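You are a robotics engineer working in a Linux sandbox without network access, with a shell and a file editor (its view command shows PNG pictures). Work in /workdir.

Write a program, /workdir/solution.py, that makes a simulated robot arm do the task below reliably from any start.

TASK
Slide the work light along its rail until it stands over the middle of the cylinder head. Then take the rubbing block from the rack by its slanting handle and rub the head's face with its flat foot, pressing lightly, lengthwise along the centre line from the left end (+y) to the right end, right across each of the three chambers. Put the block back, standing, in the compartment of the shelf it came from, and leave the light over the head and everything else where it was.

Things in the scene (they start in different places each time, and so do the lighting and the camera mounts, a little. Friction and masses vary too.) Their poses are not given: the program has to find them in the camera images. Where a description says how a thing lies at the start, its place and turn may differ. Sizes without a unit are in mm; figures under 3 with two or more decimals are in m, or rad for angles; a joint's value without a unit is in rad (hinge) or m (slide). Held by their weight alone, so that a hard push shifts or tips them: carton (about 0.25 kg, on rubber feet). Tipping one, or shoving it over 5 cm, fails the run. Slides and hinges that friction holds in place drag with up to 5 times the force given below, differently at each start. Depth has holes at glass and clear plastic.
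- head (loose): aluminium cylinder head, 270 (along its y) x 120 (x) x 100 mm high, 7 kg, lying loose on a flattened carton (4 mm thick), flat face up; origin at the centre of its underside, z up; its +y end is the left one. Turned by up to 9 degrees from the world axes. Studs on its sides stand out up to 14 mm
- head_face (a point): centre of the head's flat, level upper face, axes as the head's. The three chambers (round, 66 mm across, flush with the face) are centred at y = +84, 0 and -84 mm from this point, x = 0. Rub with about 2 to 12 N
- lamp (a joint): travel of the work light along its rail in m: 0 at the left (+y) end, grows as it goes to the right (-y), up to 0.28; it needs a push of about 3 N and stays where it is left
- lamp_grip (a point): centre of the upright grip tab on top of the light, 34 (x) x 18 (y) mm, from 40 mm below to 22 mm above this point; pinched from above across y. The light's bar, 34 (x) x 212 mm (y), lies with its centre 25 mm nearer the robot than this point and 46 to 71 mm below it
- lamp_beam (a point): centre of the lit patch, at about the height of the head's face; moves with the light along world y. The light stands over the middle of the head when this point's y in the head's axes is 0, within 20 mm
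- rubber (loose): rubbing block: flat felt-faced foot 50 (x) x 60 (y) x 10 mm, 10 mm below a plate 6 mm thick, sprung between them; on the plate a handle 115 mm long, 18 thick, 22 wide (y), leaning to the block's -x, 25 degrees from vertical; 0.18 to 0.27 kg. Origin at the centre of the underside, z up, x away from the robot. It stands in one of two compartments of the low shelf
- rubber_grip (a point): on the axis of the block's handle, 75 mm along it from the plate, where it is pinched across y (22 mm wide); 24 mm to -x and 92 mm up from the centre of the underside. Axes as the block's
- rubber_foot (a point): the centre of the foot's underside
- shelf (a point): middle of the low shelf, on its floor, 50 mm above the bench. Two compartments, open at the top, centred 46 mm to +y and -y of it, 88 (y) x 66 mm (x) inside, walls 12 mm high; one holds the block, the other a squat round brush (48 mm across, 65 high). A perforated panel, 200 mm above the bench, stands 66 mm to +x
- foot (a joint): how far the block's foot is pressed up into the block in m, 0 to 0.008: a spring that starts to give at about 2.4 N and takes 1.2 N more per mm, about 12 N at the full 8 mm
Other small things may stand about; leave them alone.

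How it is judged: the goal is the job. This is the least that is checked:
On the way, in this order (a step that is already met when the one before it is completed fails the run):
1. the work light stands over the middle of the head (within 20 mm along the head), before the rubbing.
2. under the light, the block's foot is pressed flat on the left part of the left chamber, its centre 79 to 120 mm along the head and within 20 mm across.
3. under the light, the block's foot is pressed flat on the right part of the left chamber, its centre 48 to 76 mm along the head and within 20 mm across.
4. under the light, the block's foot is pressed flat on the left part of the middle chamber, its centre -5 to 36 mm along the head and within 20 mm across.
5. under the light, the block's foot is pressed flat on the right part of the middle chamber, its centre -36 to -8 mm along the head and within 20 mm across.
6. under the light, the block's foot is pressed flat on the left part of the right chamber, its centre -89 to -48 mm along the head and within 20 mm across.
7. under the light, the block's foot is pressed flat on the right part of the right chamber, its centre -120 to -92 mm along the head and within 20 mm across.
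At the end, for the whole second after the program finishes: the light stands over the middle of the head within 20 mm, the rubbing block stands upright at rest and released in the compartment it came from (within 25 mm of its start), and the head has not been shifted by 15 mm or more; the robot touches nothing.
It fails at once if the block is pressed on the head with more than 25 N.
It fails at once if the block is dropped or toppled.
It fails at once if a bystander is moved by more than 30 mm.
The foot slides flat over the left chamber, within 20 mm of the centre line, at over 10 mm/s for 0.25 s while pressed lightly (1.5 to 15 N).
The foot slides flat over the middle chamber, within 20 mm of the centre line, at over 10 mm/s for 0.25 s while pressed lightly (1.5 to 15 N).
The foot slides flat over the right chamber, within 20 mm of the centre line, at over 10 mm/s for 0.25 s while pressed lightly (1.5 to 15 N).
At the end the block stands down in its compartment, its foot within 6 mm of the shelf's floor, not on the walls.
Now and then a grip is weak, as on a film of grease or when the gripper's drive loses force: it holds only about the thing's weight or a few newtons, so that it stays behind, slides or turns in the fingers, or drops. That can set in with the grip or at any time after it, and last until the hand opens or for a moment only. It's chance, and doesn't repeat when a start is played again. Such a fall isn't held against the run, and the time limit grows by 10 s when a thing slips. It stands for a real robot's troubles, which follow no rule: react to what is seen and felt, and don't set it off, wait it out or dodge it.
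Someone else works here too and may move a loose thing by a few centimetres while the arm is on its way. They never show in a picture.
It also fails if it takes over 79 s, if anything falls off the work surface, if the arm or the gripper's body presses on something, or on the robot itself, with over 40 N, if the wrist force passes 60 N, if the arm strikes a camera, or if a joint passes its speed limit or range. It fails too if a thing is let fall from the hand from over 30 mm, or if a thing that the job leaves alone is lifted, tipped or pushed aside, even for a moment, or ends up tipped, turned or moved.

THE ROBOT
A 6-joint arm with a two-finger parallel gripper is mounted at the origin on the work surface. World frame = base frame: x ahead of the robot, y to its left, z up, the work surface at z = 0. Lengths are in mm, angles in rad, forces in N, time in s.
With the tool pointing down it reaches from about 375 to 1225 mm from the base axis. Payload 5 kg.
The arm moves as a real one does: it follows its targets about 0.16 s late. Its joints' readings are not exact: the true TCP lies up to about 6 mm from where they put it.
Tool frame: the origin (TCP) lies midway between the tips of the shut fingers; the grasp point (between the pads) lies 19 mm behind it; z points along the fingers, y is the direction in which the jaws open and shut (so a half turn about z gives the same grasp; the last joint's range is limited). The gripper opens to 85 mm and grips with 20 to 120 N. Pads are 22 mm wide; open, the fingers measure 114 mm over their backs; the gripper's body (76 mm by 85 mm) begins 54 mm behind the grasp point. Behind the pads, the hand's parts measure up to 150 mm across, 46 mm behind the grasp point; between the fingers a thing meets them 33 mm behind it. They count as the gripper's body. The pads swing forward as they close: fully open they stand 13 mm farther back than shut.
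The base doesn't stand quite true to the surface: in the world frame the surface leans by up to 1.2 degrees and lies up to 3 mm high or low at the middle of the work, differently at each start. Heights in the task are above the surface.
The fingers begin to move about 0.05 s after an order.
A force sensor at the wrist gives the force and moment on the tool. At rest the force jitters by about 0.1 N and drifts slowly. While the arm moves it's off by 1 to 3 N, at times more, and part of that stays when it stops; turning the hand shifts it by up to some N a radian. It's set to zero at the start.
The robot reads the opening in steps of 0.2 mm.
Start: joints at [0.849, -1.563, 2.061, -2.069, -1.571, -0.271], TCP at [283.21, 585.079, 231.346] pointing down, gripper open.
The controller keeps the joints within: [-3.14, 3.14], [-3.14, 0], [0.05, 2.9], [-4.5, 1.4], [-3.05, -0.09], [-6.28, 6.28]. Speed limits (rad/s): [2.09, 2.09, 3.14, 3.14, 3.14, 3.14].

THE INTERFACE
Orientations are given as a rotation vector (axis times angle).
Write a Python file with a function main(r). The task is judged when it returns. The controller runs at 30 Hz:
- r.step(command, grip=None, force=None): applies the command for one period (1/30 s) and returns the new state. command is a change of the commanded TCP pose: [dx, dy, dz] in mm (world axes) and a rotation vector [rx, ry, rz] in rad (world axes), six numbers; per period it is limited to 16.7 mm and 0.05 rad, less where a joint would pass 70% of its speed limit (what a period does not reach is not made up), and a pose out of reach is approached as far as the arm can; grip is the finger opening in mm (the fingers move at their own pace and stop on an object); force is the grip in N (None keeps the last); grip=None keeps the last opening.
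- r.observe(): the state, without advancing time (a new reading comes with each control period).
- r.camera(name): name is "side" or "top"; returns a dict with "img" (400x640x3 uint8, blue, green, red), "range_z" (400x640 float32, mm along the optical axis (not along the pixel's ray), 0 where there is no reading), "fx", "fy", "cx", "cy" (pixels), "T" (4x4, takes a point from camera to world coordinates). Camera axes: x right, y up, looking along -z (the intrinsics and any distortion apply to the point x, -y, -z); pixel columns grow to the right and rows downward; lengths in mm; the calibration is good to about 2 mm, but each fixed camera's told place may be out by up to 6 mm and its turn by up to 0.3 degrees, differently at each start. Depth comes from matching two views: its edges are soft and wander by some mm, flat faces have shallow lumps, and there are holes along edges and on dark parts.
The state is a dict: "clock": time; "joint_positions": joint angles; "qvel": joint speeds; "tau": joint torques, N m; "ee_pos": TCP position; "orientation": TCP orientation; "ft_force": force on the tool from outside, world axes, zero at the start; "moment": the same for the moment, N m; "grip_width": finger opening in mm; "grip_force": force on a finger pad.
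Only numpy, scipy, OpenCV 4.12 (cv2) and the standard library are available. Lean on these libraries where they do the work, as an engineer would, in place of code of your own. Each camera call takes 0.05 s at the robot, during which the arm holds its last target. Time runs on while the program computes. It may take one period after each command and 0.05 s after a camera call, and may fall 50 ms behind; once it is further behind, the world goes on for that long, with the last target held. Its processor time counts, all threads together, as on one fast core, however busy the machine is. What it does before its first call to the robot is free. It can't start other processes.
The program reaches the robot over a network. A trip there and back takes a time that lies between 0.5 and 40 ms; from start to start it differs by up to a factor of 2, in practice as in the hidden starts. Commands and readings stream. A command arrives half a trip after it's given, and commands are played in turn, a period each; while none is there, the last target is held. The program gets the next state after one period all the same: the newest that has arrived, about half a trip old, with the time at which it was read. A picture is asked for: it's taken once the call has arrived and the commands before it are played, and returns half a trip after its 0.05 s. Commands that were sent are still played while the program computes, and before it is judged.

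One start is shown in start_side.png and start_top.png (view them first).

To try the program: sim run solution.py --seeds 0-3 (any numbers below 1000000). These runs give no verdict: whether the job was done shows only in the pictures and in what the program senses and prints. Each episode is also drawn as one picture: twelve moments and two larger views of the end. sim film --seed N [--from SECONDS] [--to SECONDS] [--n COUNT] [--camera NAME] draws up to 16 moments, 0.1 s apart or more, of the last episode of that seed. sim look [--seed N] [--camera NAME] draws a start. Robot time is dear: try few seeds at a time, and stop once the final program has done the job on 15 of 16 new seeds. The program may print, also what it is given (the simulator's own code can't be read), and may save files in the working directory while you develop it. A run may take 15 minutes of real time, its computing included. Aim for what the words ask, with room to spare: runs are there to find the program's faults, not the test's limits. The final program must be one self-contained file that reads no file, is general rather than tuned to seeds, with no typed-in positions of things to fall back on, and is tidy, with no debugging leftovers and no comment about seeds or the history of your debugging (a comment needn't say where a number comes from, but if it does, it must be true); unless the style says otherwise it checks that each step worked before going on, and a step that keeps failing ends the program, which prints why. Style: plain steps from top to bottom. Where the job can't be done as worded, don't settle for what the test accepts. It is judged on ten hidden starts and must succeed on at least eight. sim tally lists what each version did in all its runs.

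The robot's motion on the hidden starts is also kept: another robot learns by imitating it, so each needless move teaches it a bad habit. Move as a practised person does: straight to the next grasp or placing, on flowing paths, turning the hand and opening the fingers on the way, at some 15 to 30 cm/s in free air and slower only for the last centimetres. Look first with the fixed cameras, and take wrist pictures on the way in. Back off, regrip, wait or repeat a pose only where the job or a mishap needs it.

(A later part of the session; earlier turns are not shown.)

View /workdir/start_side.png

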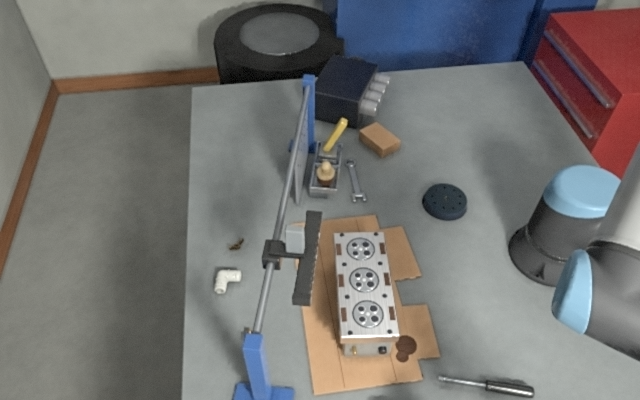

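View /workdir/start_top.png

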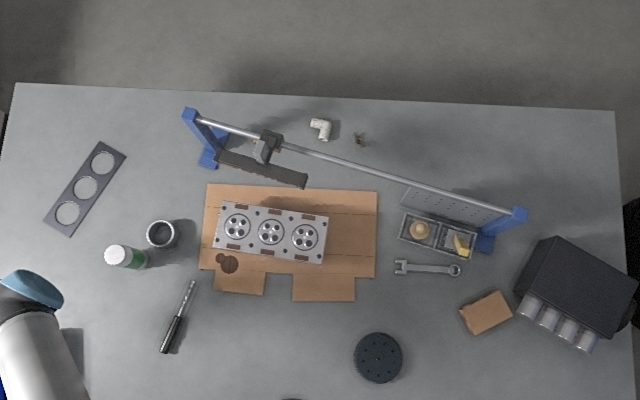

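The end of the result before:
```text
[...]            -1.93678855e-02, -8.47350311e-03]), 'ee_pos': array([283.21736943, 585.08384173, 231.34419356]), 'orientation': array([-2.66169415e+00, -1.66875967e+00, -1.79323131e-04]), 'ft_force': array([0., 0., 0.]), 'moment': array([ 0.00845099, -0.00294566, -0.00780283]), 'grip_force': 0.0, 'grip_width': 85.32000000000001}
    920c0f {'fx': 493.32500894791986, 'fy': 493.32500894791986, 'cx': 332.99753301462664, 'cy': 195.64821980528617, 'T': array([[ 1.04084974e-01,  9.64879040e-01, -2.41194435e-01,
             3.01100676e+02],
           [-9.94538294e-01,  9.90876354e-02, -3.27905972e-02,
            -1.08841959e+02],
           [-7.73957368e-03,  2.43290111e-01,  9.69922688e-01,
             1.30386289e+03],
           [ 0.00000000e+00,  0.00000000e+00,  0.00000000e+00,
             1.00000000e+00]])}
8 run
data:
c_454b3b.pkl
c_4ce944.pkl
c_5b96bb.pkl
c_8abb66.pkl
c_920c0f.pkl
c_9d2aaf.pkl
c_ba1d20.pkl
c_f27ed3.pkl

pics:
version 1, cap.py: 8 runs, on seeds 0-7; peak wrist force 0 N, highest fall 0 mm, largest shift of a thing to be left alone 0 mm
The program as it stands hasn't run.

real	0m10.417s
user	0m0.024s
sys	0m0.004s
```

```bash
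cd /workdir; i=0; for h in 4ce944 ba1d20 5b96bb f27ed3 9d2aaf 454b3b 8abb66 920c0f; do mv data/c_$h.pkl data/s$i.pkl; i=$((i+1)); done
cat > v.py <<'E'
import numpy as np,pickle,cv2
D=[pickle.load(open(f'data/s{i}.pkl','rb')) for i in range(8)]
for n in('top','side'):
    ims=[d[n][0]['img'] for d in D]
    cv2.imwrite(f'm_{n}.png',np.vstack([np.hstack(ims[i:i+2]) for i in range(0,8,2)]))
print({k:v for k,v in D[0]['side'][0].items() if k not in('img','range_z')})
E
python3 v.py
```

View /workdir/m_top.png

View /workdir/m_side.png

```text
{'fx': 511.78811567886595, 'fy': 511.78811567886595, 'cx': 319.2241738091867, 'cy': 207.8613803053364, 'T': array([[-9.93617503e-01, -7.15191088e-02,  8.72311601e-02,
         6.85455979e+02],
       [ 1.11494338e-01, -7.40076827e-01,  6.63215880e-01,
         6.63624003e+02],
       [ 1.71251515e-02,  6.68708687e-01,  7.43327264e-01,
         1.03428415e+03],
       [ 0.00000000e+00,  0.00000000e+00,  0.00000000e+00,
         1.00000000e+00]])}
```

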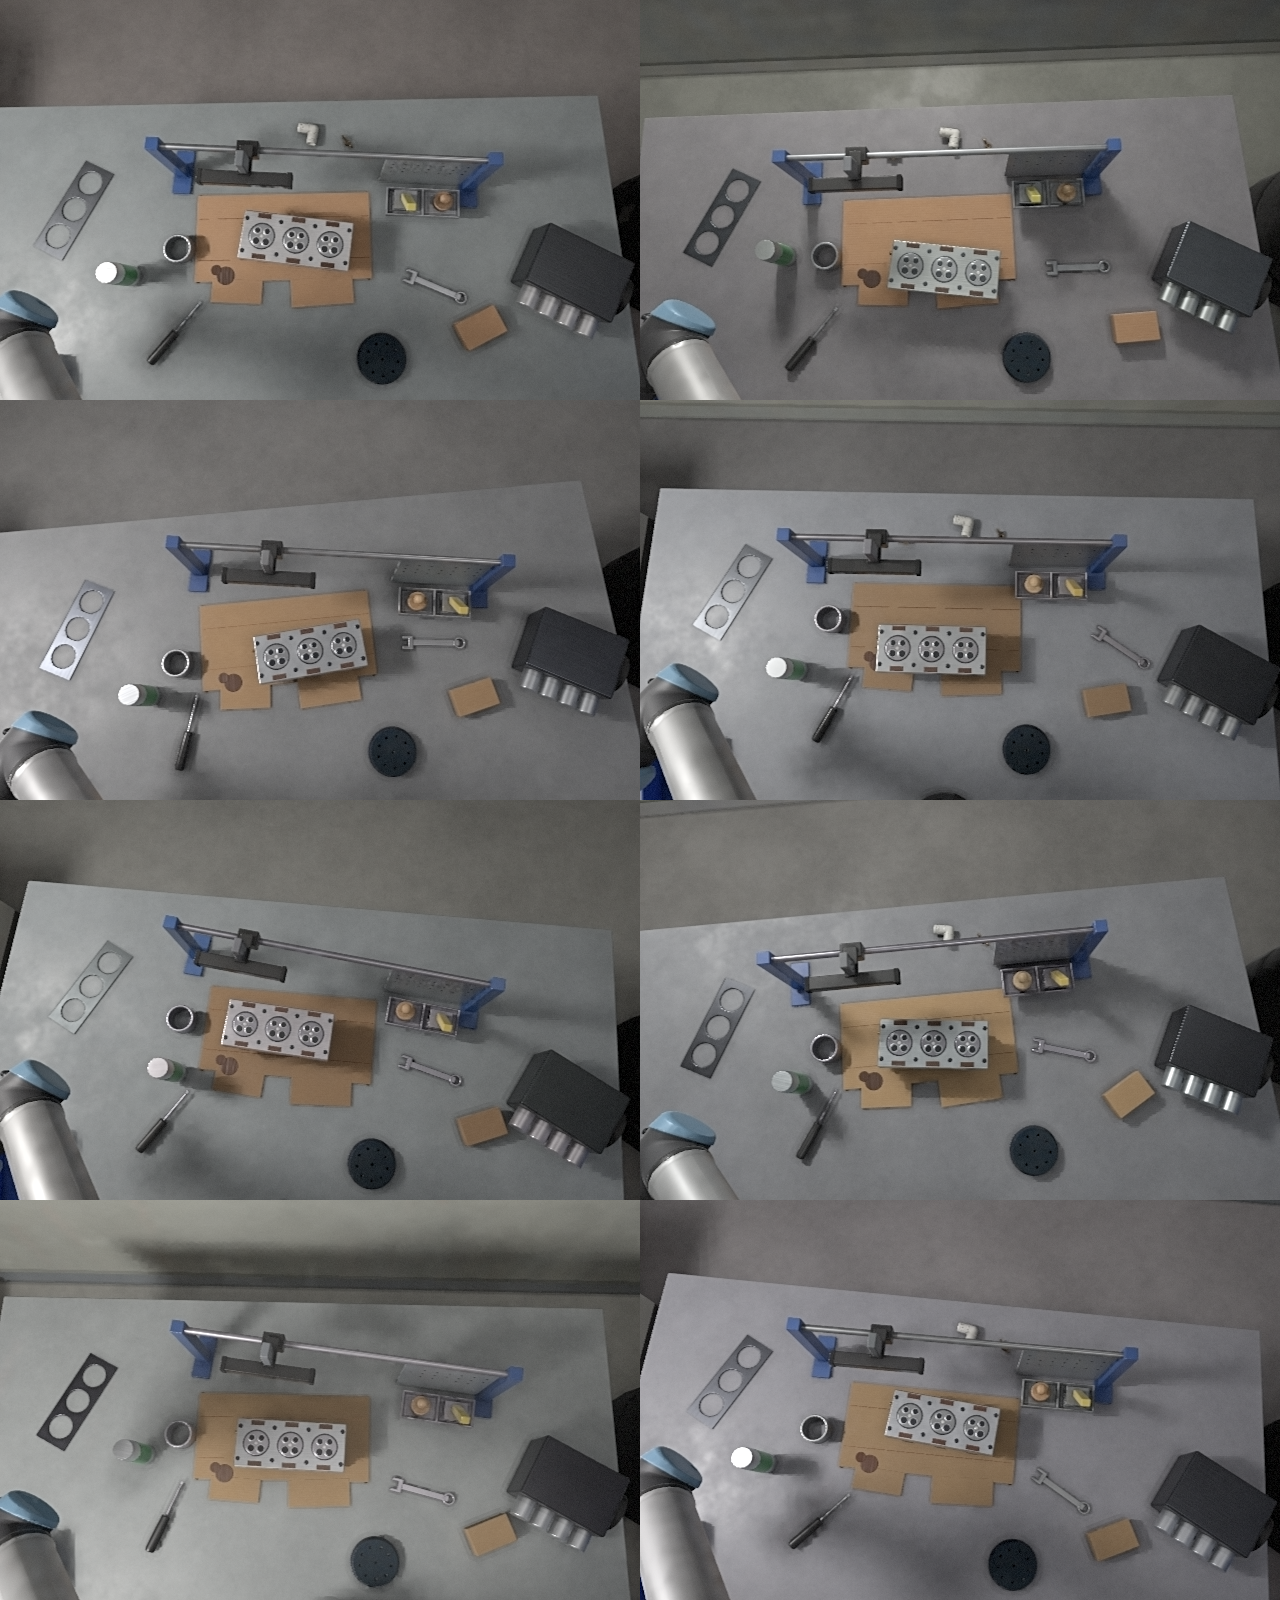

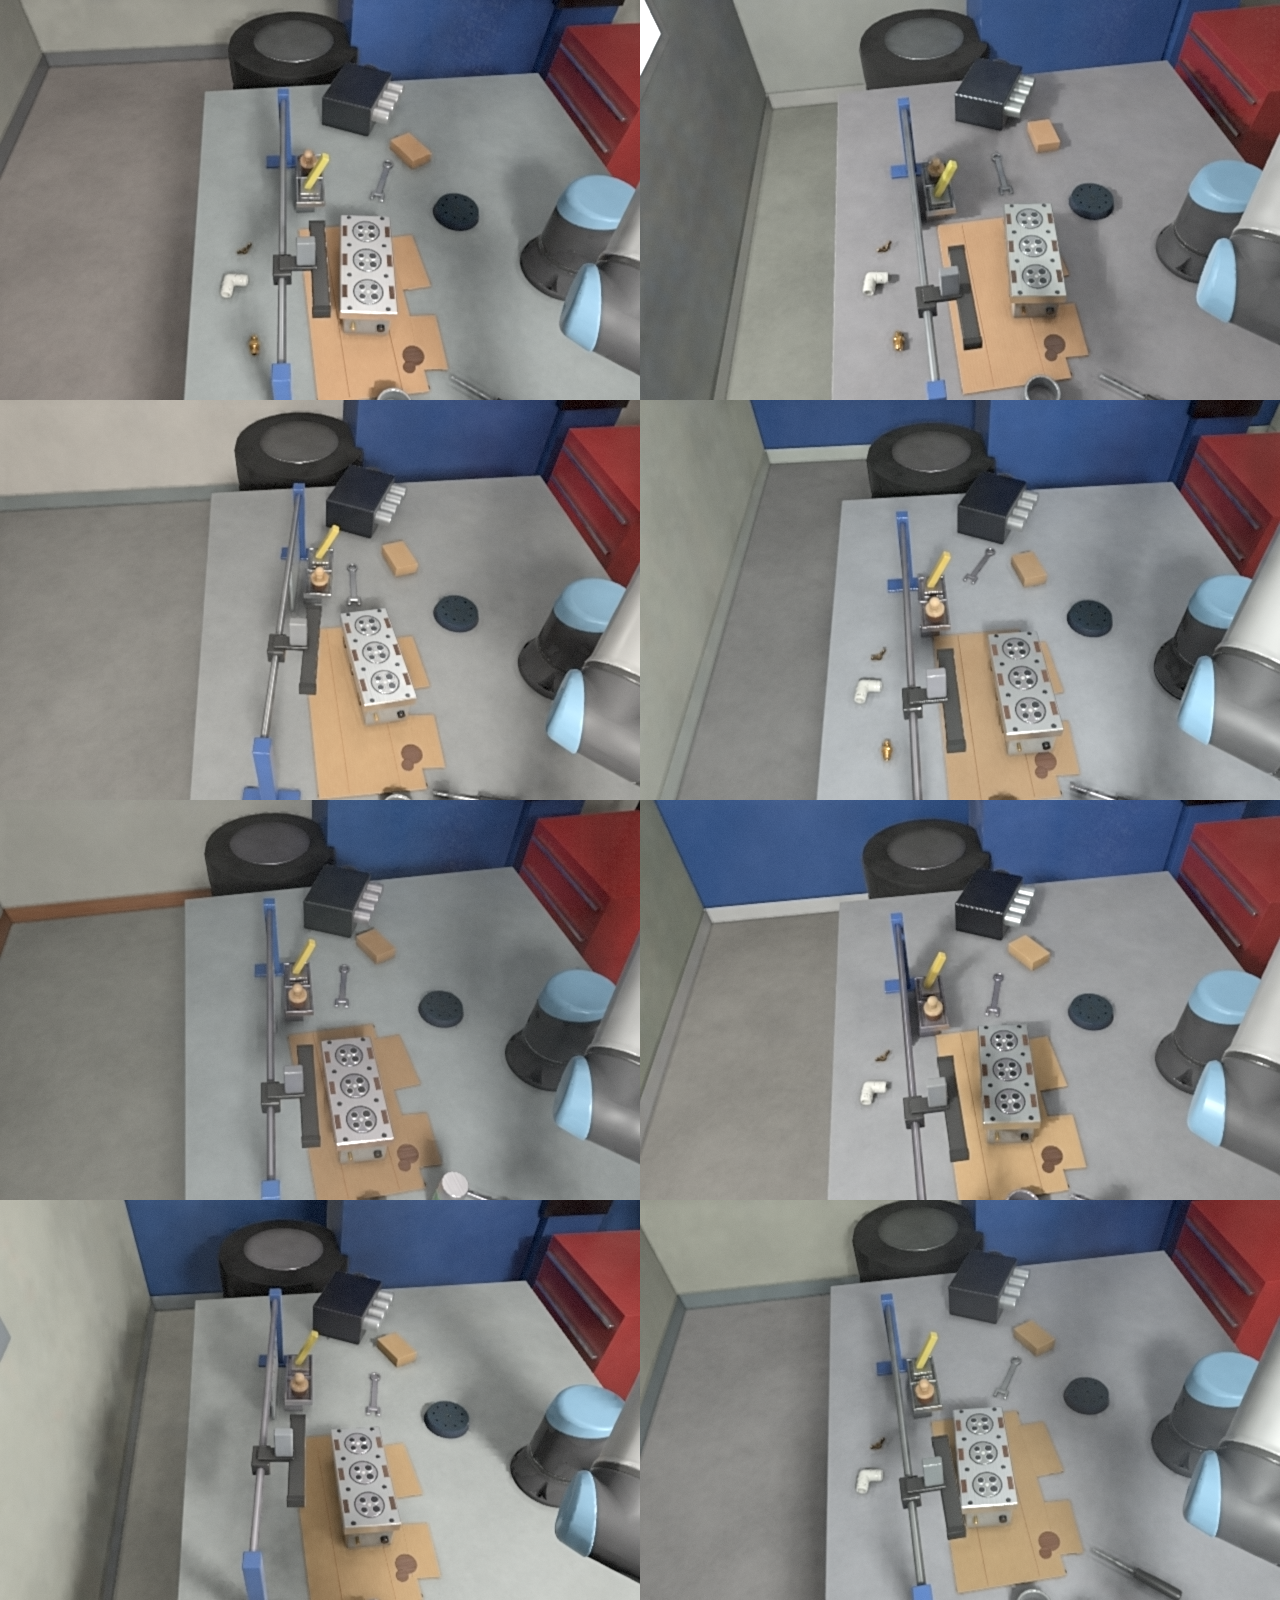

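```bash
cd /workdir; cat > u.py <<'E'
import numpy as np,pickle,cv2
def load(i): return pickle.load(open(f'data/s{i}.pkl','rb'))
def cloud(c):
    z=c['range_z'];v,u=np.mgrid[:400,:640]
    P=np.stack([(u-c['cx'])/c['fx']*z,-(v-c['cy'])/c['fy']*z,-z],-1)
    return P@c['T'][:3,:3].T+c['T'][:3,3], z>0
def ortho(c,x0=350,x1=900,y0=-600,y1=350,s=1.0,zmax=400):
    P,ok=cloud(c);p=P[ok];col=c['img'][ok]
    o=np.argsort(p[:,2]);p=p[o];col=col[o]
    H,W=int((x1-x0)*s),int((y1-y0)*s)
    im=np.zeros((H,W,3),np.uint8);hm=im.copy()
    cm=cv2.applyColorMap(np.clip(p[:,2]/zmax*255,0,255).astype(np.uint8)[:,None],cv2.COLORMAP_TURBO)[:,0]
    r=((x1-p[:,0])*s).astype(int);cc=((y1-p[:,1])*s).astype(int)
    k=(r>=0)&(r<H-2)&(cc>=0)&(cc<W-2)
    for a in(0,1):
      for b in(0,1):
        im[r[k]+a,cc[k]+b]=col[k];hm[r[k]+a,cc[k]+b]=cm[k]
    return im,hm
E
cat > v.py <<'E'
from u import *
d=load(0)
rows=[np.hstack(ortho(d[n][0])) for n in('top','side')]
cv2.imwrite('a.png',np.vstack(rows))
out=[]
for n,(a,b,c,e) in(('top',(120,280,130,520)),('side',(130,340,230,420))):
    cam=d[n][0];P,ok=cloud(cam)
    cm=cv2.applyColorMap(np.clip(P[...,2]/400*255,0,255).astype(np.uint8),cv2.COLORMAP_TURBO);cm[~ok]=0
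    f=[cv2.resize(x[a:b,c:e],None,fx=4,fy=4,interpolation=cv2.INTER_NEAREST) for x in(cam['img'],cm)]
    cv2.imwrite(f'z_{n}.png',np.vstack(f) if n=='top' else np.hstack(f))
    z=np.array([c['range_z'] for c in d[n]]);k=(z>0).all(0);print(np.median(z.std(0)[k]),np.mean((z[0]>0)!=(z[1]>0)))
E
python3 v.py
```

View /workdir/a.png

View /workdir/z_top.png

View /workdir/z_side.png

```text
2.3154867 0.02821875
3.1590104 0.02857421875
```

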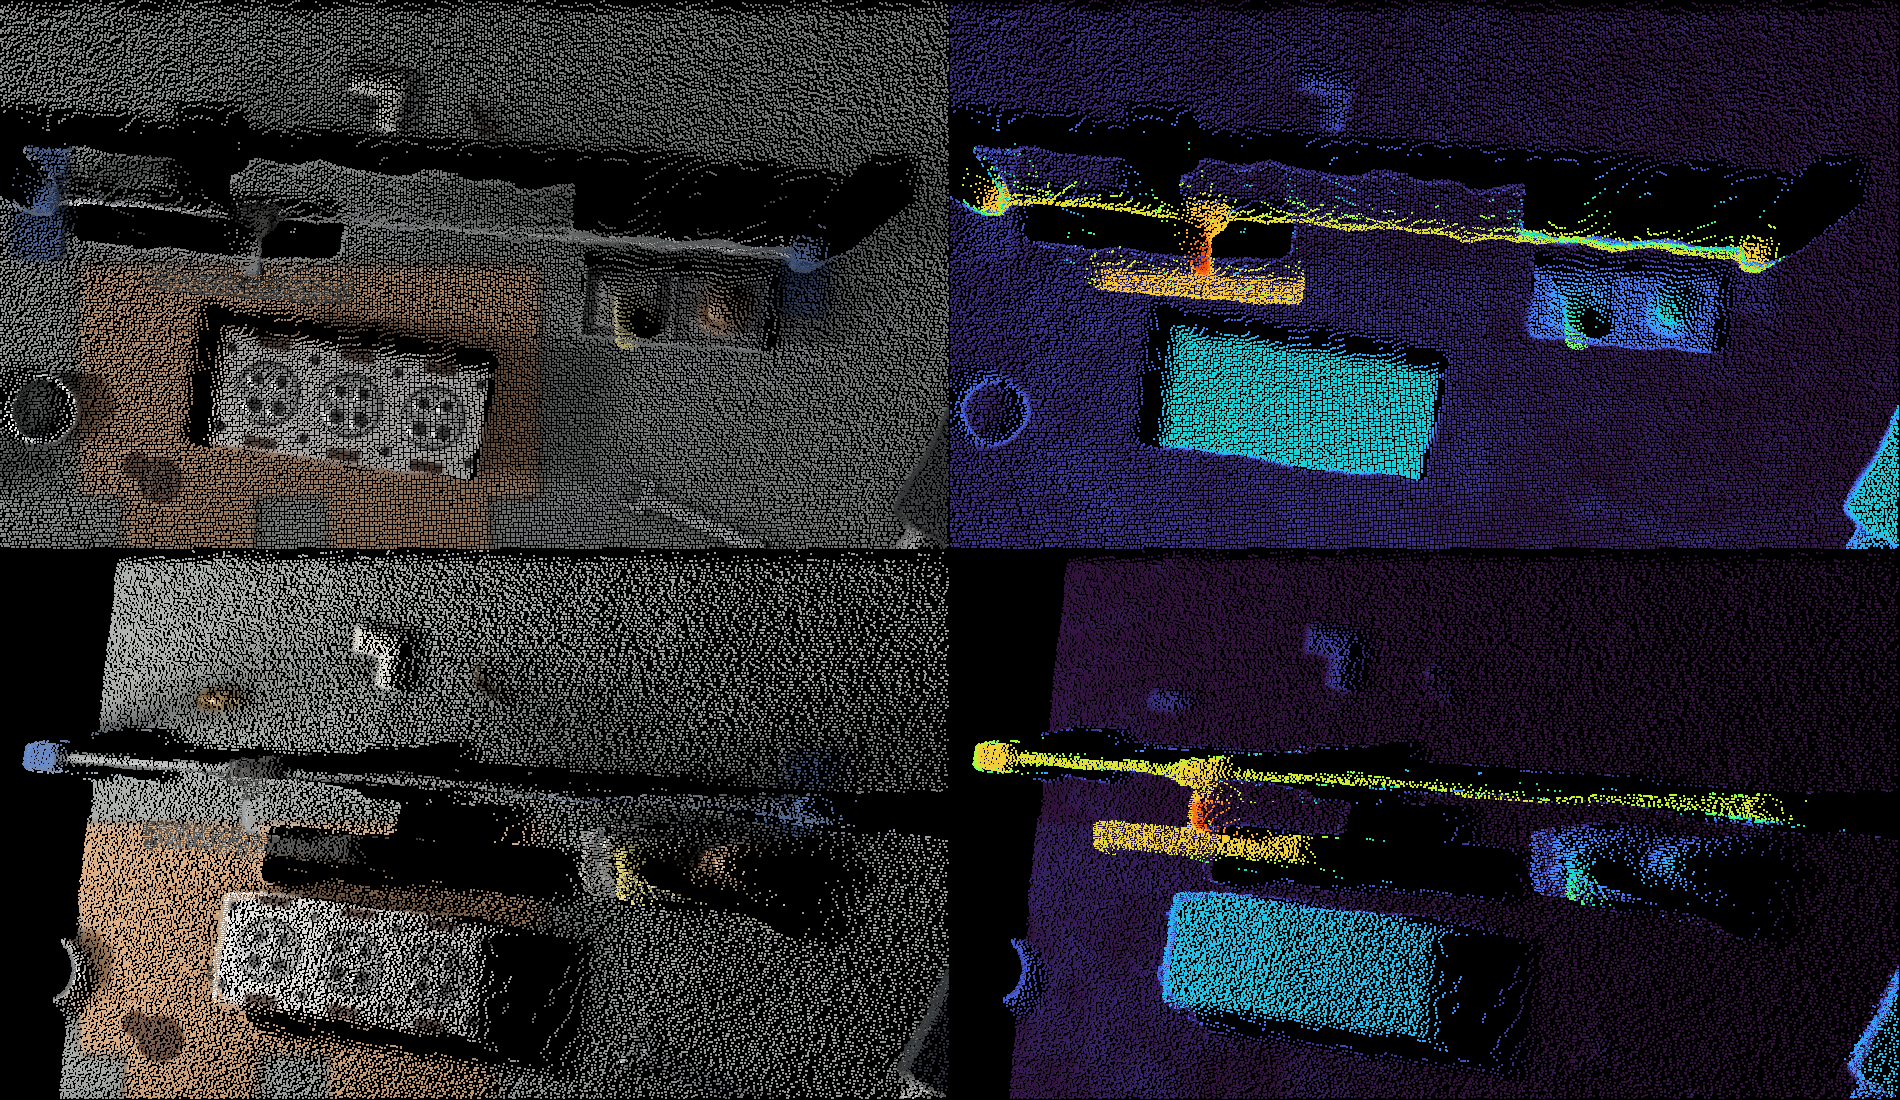

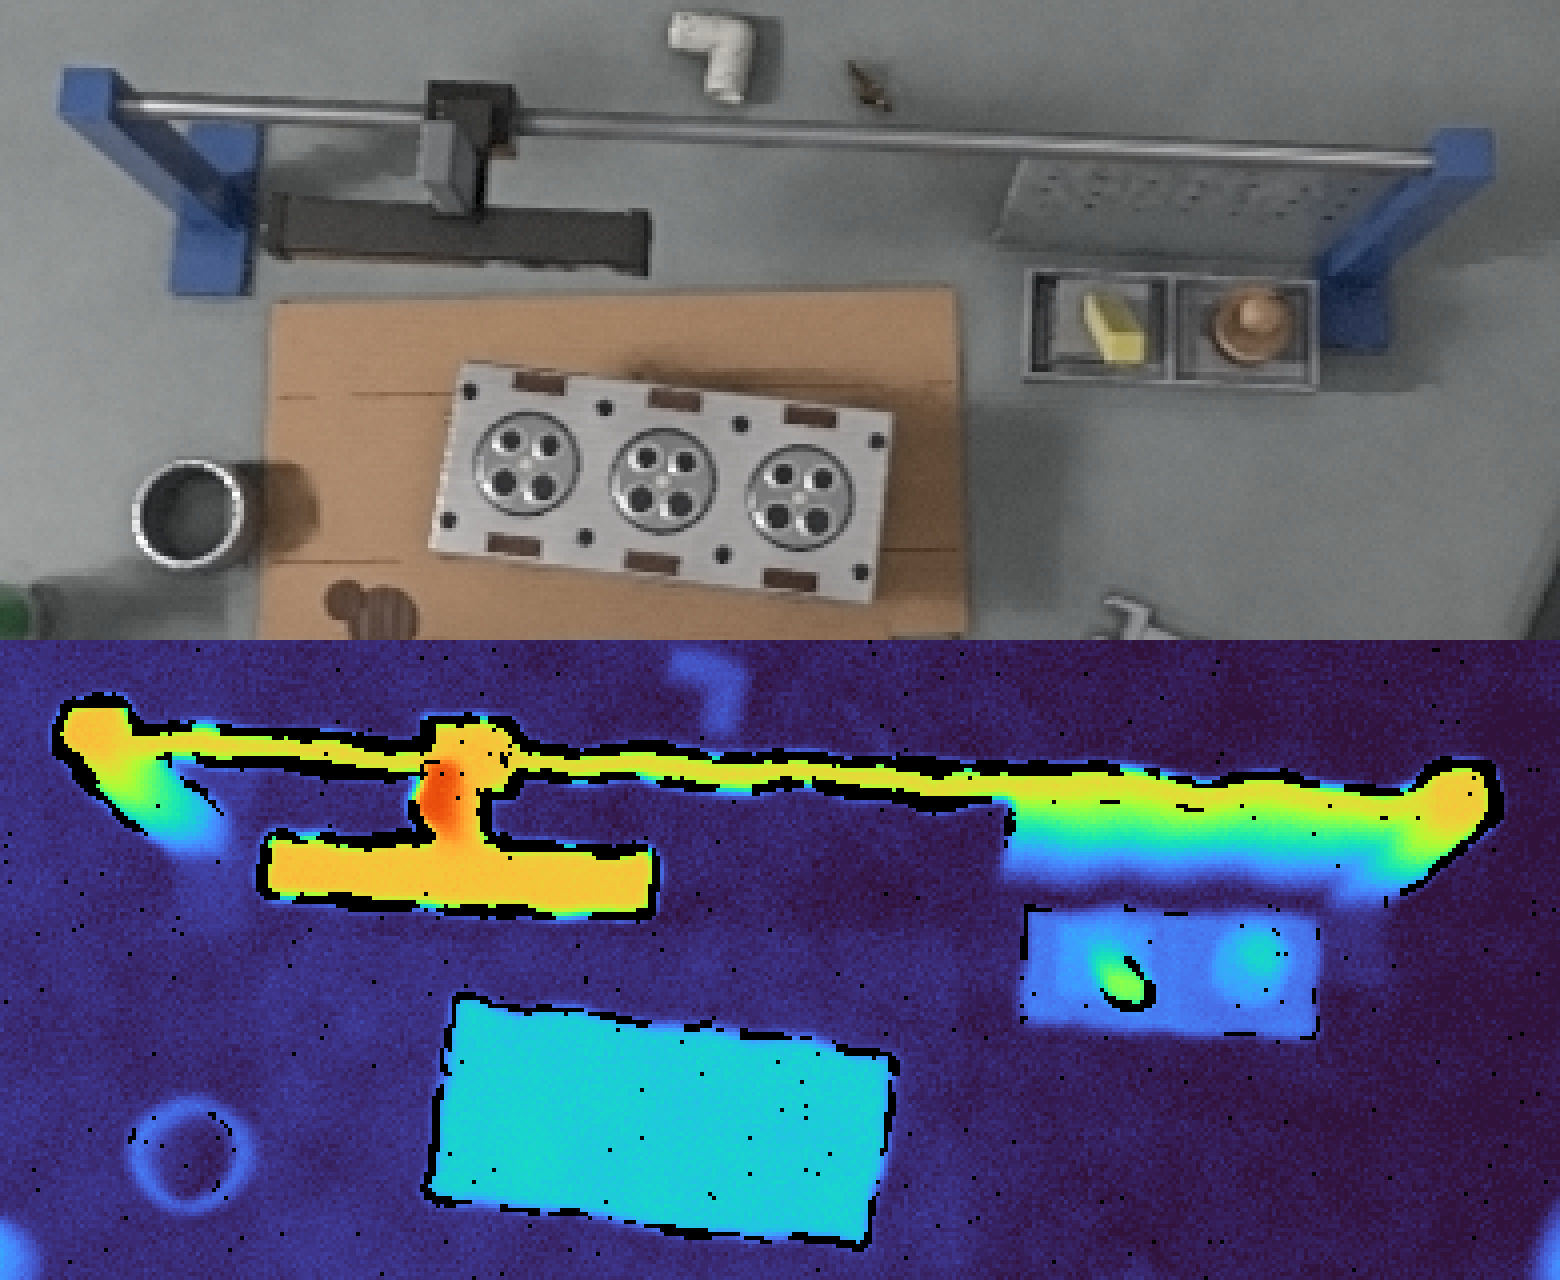

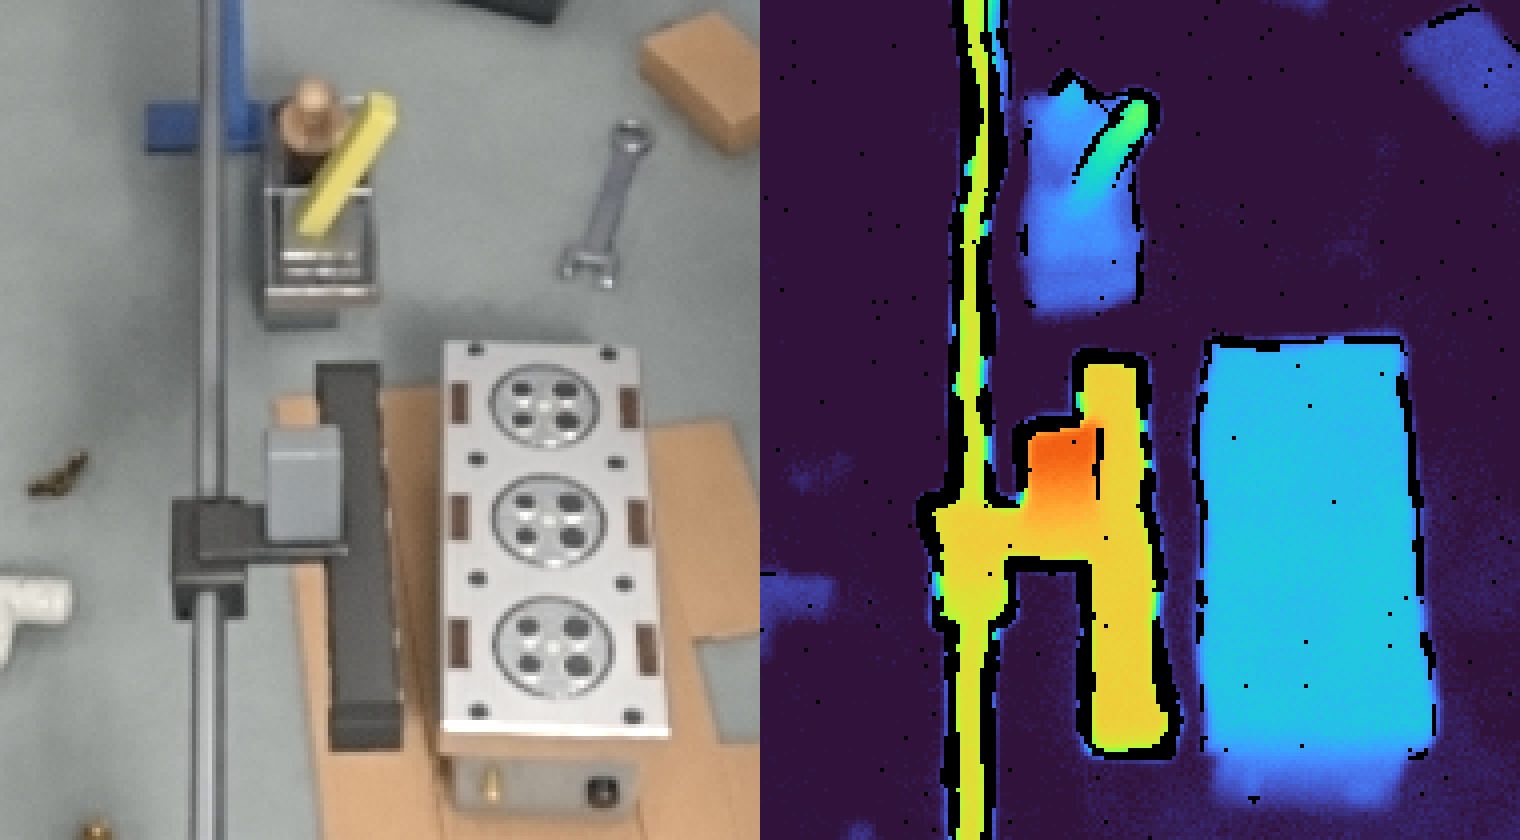

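```bash
cd /workdir; cat > v.py <<'E'
from u import *
from scipy import ndimage as ni
np.set_printoptions(precision=2,suppress=True,linewidth=200)
ims=[]
for i in range(8):
    d=load(i);row=[]
    for n in('top','side'):
        c=dict(d[n][0]); z=np.array([x['range_z'] for x in d[n]]);k=(z>0).all(0);c['range_z']=np.where(k,z.mean(0),0)
        P,ok=cloud(c)
        m=ok&(abs(P[...,2])<45)&(P[...,0]>150)&(P[...,0]<900)&(abs(P[...,1]+100)<600)
        p=P[m];A=np.c_[p[:,0]-550,p[:,1]+100,np.ones(len(p))];w=np.ones(len(p),bool)
        for t in(20,10,6,4,4):
            co=np.linalg.lstsq(A[w],p[w,2],rcond=None)[0];w=abs(A@co-p[:,2])<t
        h=P[...,2]-((P[...,0]-550)*co[0]+(P[...,1]+100)*co[1]+co[2])
        hm=ok&(abs(h-104)<12);l,nn=ni.label(hm&(abs(P[...,1])<300)&(P[...,0]>350));j=np.bincount(l.ravel())[1:].argmax()+1
        q=P[l==j];rect=cv2.minAreaRect(q[:,:2].astype(np.float32))
        bm=ok&(h>220)&(h<350)&(P[...,0]>500)
        print(i,n,np.degrees(co[:2]),co[2].round(1),'head',np.median(h[l==j]).round(1),np.array(rect[0]),np.array(rect[1]),round(rect[2],1),'high',np.percentile(h[bm],[30,50,70,99.7]))
        cm=cv2.applyColorMap(np.clip(h*12+128,0,255).astype(np.uint8),cv2.COLORMAP_TURBO);row.append(cm)
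    if i<4: ims.append(np.hstack(row))
cv2.imwrite('a.png',np.vstack(ims))
E
python3 v.py
```

View /workdir/a.png

```text
0 top [-0.08  0.73] 9.0 head 103.8 [493.96   1.96] [267.19 118.71] 81.4 high [232.3  243.16 247.75 317.6 ]
0 side [-0.31  0.86] -1.3 head 103.8 [486.47  -1.19] [273.92 117.07] 81.9 high [236.63 247.96 250.19 316.46]
1 top [-1.01  0.28] -2.1 head 103.9 [423.29   2.13] [268.03 118.57] 81.8 high [233.38 244.71 249.27 316.68]
1 side [-1.16 -0.07] -3.4 head 103.9 [422.29 -11.33] [277.94 119.87] 81.9 high [238.13 248.87 251.94 325.73]
2 top [0.38 0.85] 3.8 head 103.9 [475.66 -21.42] [118.18 267.56] 4.0 high [232.62 243.01 248.33 317.38]
2 side [0.47 0.93] -2.3 head 102.6 [475.15 -19.32] [119.47 275.09] 3.7 high [235.73 245.76 248.31 316.02]
3 top [1.09 0.18] -1.3 head 104.4 [443.22  36.69] [117.21 266.43] 1.3 high [233.23 244.64 249.76 317.63]
3 side [1.11 0.1 ] 4.6 head 103.1 [444.17  39.6 ] [274.79 119.59] 89.4 high [235.04 246.47 249.24 316.11]
4 top [-0.8  -0.19] 3.7 head 103.6 [506.78  61.48] [265.71 119.37] 86.6 high [231.94 243.25 247.87 316.02]
4 side [-0.82  0.02] -3.6 head 103.5 [509.82  55.95] [277.23 119.93] 86.6 high [239.34 248.38 250.5  319.82]
5 top [-0.06  1.03] -4.2 head 104.1 [485.88  20.39] [267.04 118.28] 82.8 high [233.11 244.74 249.55 317.47]
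5 side [0.01 1.2 ] -3.6 head 103.2 [484.95  14.53] [277.96 119.68] 81.9 high [236.58 248.15 250.67 317.63]
6 top [-0.8  -0.03] 1.1 head 104.1 [482.91   9.81] [266.16 118.66] 88.8 high [234.34 246.05 250.4  316.75]
6 side [-0.66  0.2 ] 4.9 head 103.6 [484.4   13.35] [275.23 120.12] 86.6 high [245.1  252.45 283.51 349.26]
7 top [0.74 0.91] -1.9 head 104.1 [525.62   2.23] [266.   120.74] 84.6 high [233.45 245.18 249.36 316.9 ]
7 side [0.47 0.95] 1.3 head 103.4 [529.79   5.96] [283.55 122.06] 86.9 high [236.64 247.26 249.59 317.21]
```

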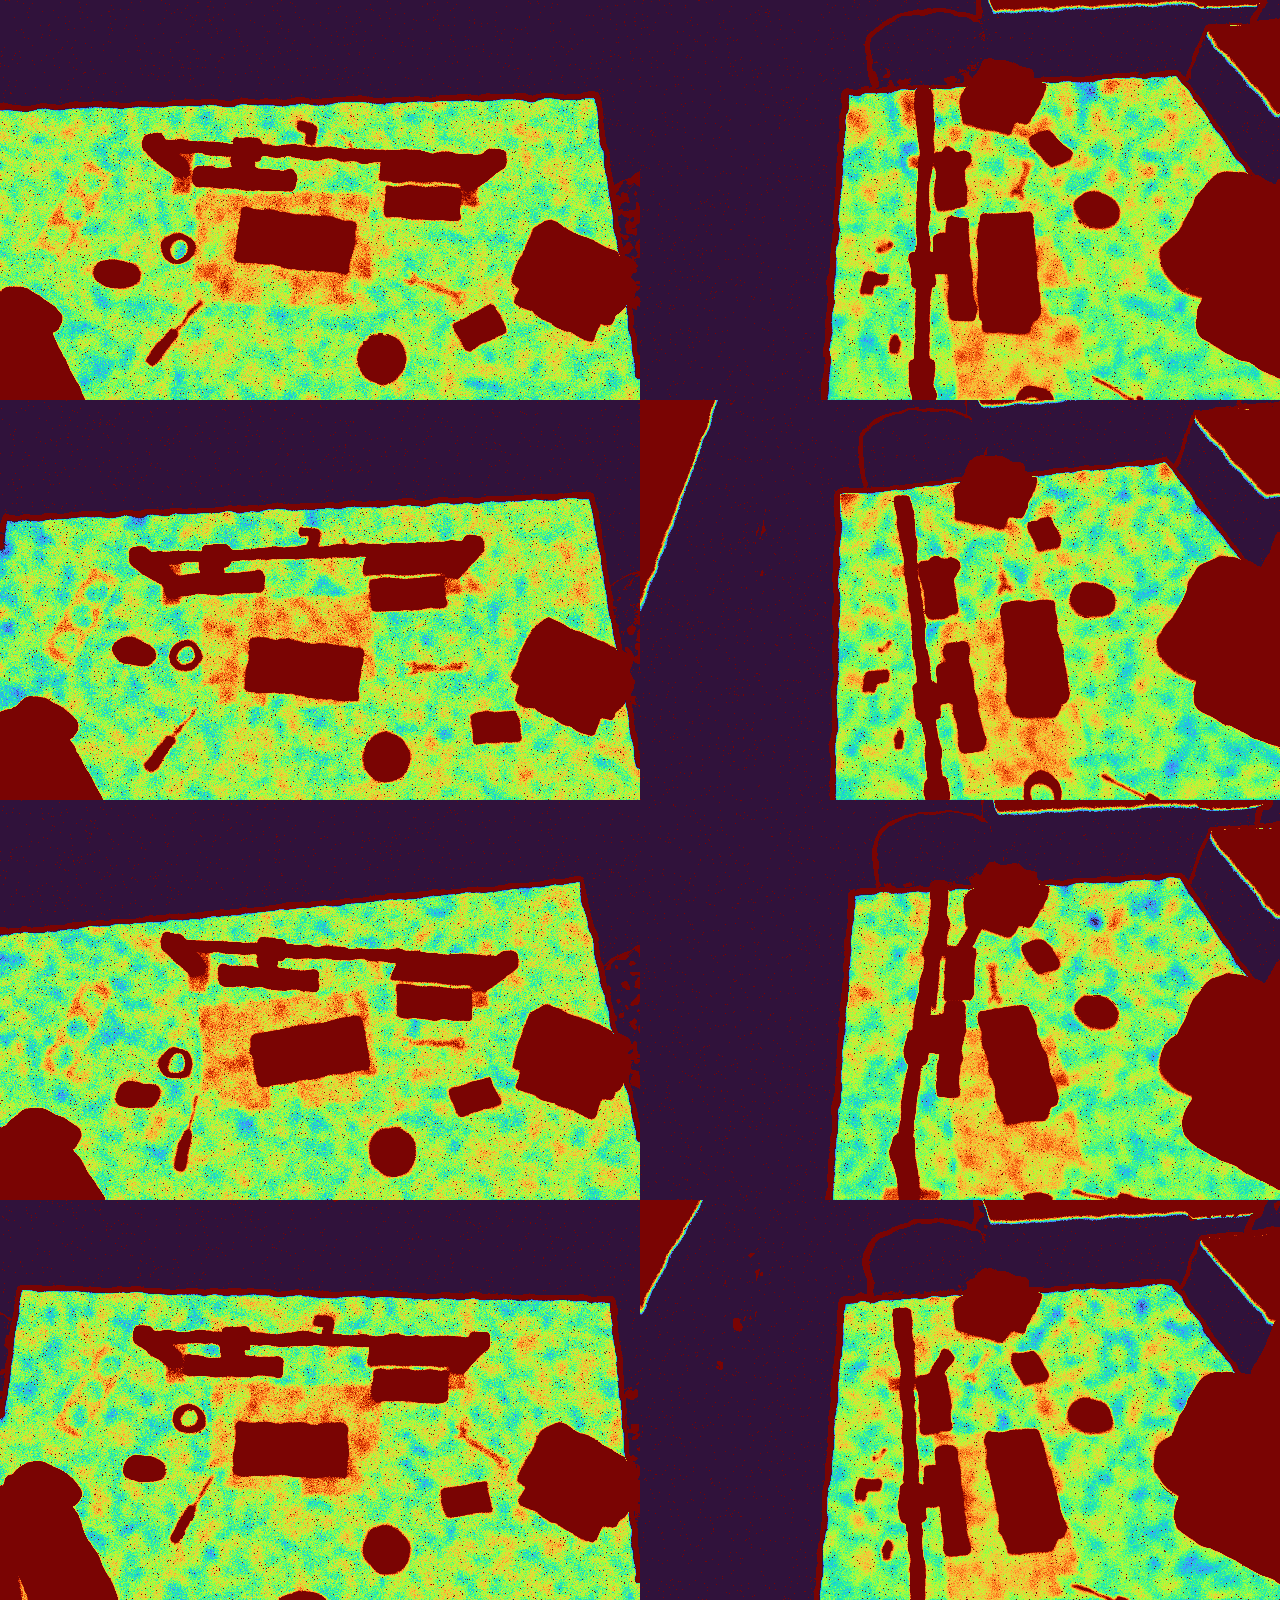

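```bash
cd /workdir; cat > v.py <<'E'
from u import *
from scipy import ndimage as ni
from scipy.spatial.transform import Rotation as Rot
np.set_printoptions(precision=1,suppress=True,linewidth=200)
def level(c):
    P,ok=cloud(c)
    m=ok&(abs(P[...,2])<45)&(P[...,0]>150)&(P[...,0]<900)&(abs(P[...,1]+100)<600)
    p=P[m];A=np.c_[p[:,0]-550,p[:,1]+100,np.ones(len(p))];w=np.ones(len(p),bool)
    for t in(20,10,6,4,4):
        co=np.linalg.lstsq(A[w],p[w,2],rcond=None)[0];w=abs(A@co-p[:,2])<t
    R=Rot.from_rotvec([co[1],-co[0],0]).as_matrix();M=np.eye(4);M[:3,:3]=R.T;M[:3,3]=np.array([550,-100,0])-R.T@[550,-100,co[2]]
    c=dict(c);c['T']=M@c['T'];return c
def plane_img(c,h,x0,x1,y0,y1,s):
    X,Y=np.meshgrid(np.arange(x1,x0,-1/s),np.arange(y1,y0,-1/s),indexing='ij')
    q=(np.stack([X,Y,0*X+h],-1)-c['T'][:3,3])@c['T'][:3,:3]
    return cv2.remap(c['img'],(c['cx']+c['fx']*q[...,0]/-q[...,2]).astype('f'),(c['cy']-c['fy']*q[...,1]/-q[...,2]).astype('f'),cv2.INTER_CUBIC)
def pca(p):
    m=p.mean(0);u=np.linalg.svd(p-m,full_matrices=False)[2][0];u=u*np.sign(u[1]);return m,np.degrees(np.arctan2(-u[0],u[1]))
if __name__=='__main__':
  T=[];S=[]
  for i in range(8):
    d=load(i);c=level(d['top'][0]);P,ok=cloud(c);h=P[...,2]
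    l,_=ni.label(ok&(abs(h-104)<10)&(abs(P[...,1])<300));hd=P[l==np.bincount(l.ravel())[1:].argmax()+1]
    rail=P[ok&(abs(h-234)<6)&(P[...,0]>500)&(P[...,1]<-60)&(P[...,1]>-420)]
    rm,ra=pca(rail[:,:2]);hm,ha=pca(hd[:,:2])
    R=Rot.from_euler('z',ra,degrees=True).as_matrix()[:2,:2]
    L=(P[...,:2]-rm)@R
    bar=P[ok&(abs(h-250)<6)&(L[...,0]<-45)&(L[...,0]>-120)];bm,ba=pca(bar[:,:2])
    tab=P[ok&(h>308)&(P[...,0]>500)]
    hsv=cv2.cvtColor(c['img'],cv2.COLOR_BGR2HSV);y=(hsv[...,0]>22)&(hsv[...,0]<38)&(hsv[...,1]>80)&ok&(h>60)
    print(i,'head',hm,round(ha,1),'rail',round(ra,1),'bar',(bm-rm)@R,np.median(bar[:,2]).round(1),round(ba,1),'tab',tab.mean(0),(tab.mean(0)[:2]-bm)@R,'head-bar',(hm-bm)@R,'yel',P[y].mean(0),(P[y].mean(0)[:2]-bm)@R,P[y][:,2].max().round())
    ym=P[y].mean(0)
    T.append(plane_img(c,76,ym[0]-70,ym[0]+70,ym[1]-70,ym[1]+70,3)[:420,:420])
    s=level(d['side'][0]);q=(ym-s['T'][:3,3])@s['T'][:3,:3];u,v=int(s['cx']+s['fx']*q[0]/-q[2]),int(s['cy']-s['fy']*q[1]/-q[2])
    S.append(cv2.resize(s['img'][v-25:v+45,u-40:u+30],None,fx=6,fy=6,interpolation=cv2.INTER_CUBIC))
  cv2.imwrite('a.png',np.vstack([np.hstack(T[:4]),np.hstack(S[:4]),np.hstack(T[4:]),np.hstack(S[4:])]))
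E
python3 v.py
```

View /workdir/a.png

```text
0 head [492.7   2.8] -8.3 rail -4.3 bar [-71.9 343.6] 248.0 -4.0 tab [639.3 100.7 313.7] [26.   0.9] head-bar [-112.9 -107.7] yel [ 568.3 -271.7  154.1] [ -17.  -375.8] 181.0
1 head [420.2   2. ] -7.8 rail -0.2 bar [-69.7 441.7] 248.8 0.1 tab [633.1 189.7 313.6] [25.8  0.3] head-bar [-186.2 -188.4] yel [ 586.7 -226.3  139.4] [ -18.7 -415.9] 181.0
2 head [473.6 -22.2] 4.0 rail -9.4 bar [-75.2 303.1] 248.3 -9.4 tab [657.3  48.1 314.6] [28.4  2.1] head-bar [-141.3  -97.4] yel [ 539.3 -392.3  153.1] [ -15.8 -451.8] 181.0
/workdir/v.py:31: RuntimeWarning: Mean of empty slice.
  print(i,'head',hm,round(ha,1),'rail',round(ra,1),'bar',(bm-rm)@R,np.median(bar[:,2]).round(1),round(ba,1),'tab',tab.mean(0),(tab.mean(0)[:2]-bm)@R,'head-bar',(hm-bm)@R,'yel',P[y].mean(0),(P[y].mean(0)[:2]-bm)@R,P[y][:,2].max().round())
numpy/_core/_methods.py:136: RuntimeWarning: invalid value encountered in divide
  ret = um.true_divide(
Traceback (most recent call last):
  File "/workdir/v.py", line 31, in <module>
    print(i,'head',hm,round(ha,1),'rail',round(ra,1),'bar',(bm-rm)@R,np.median(bar[:,2]).round(1),round(ba,1),'tab',tab.mean(0),(tab.mean(0)[:2]-bm)@R,'head-bar',(hm-bm)@R,'yel',P[y].mean(0),(P[y].mean(0)[:2]-bm)@R,P[y][:,2].max().round())
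                                                                                                                                                                                                                       ~~~~~~~~~~~~~^^
ValueError: zero-size array to reduction operation maximum which has no identity
```

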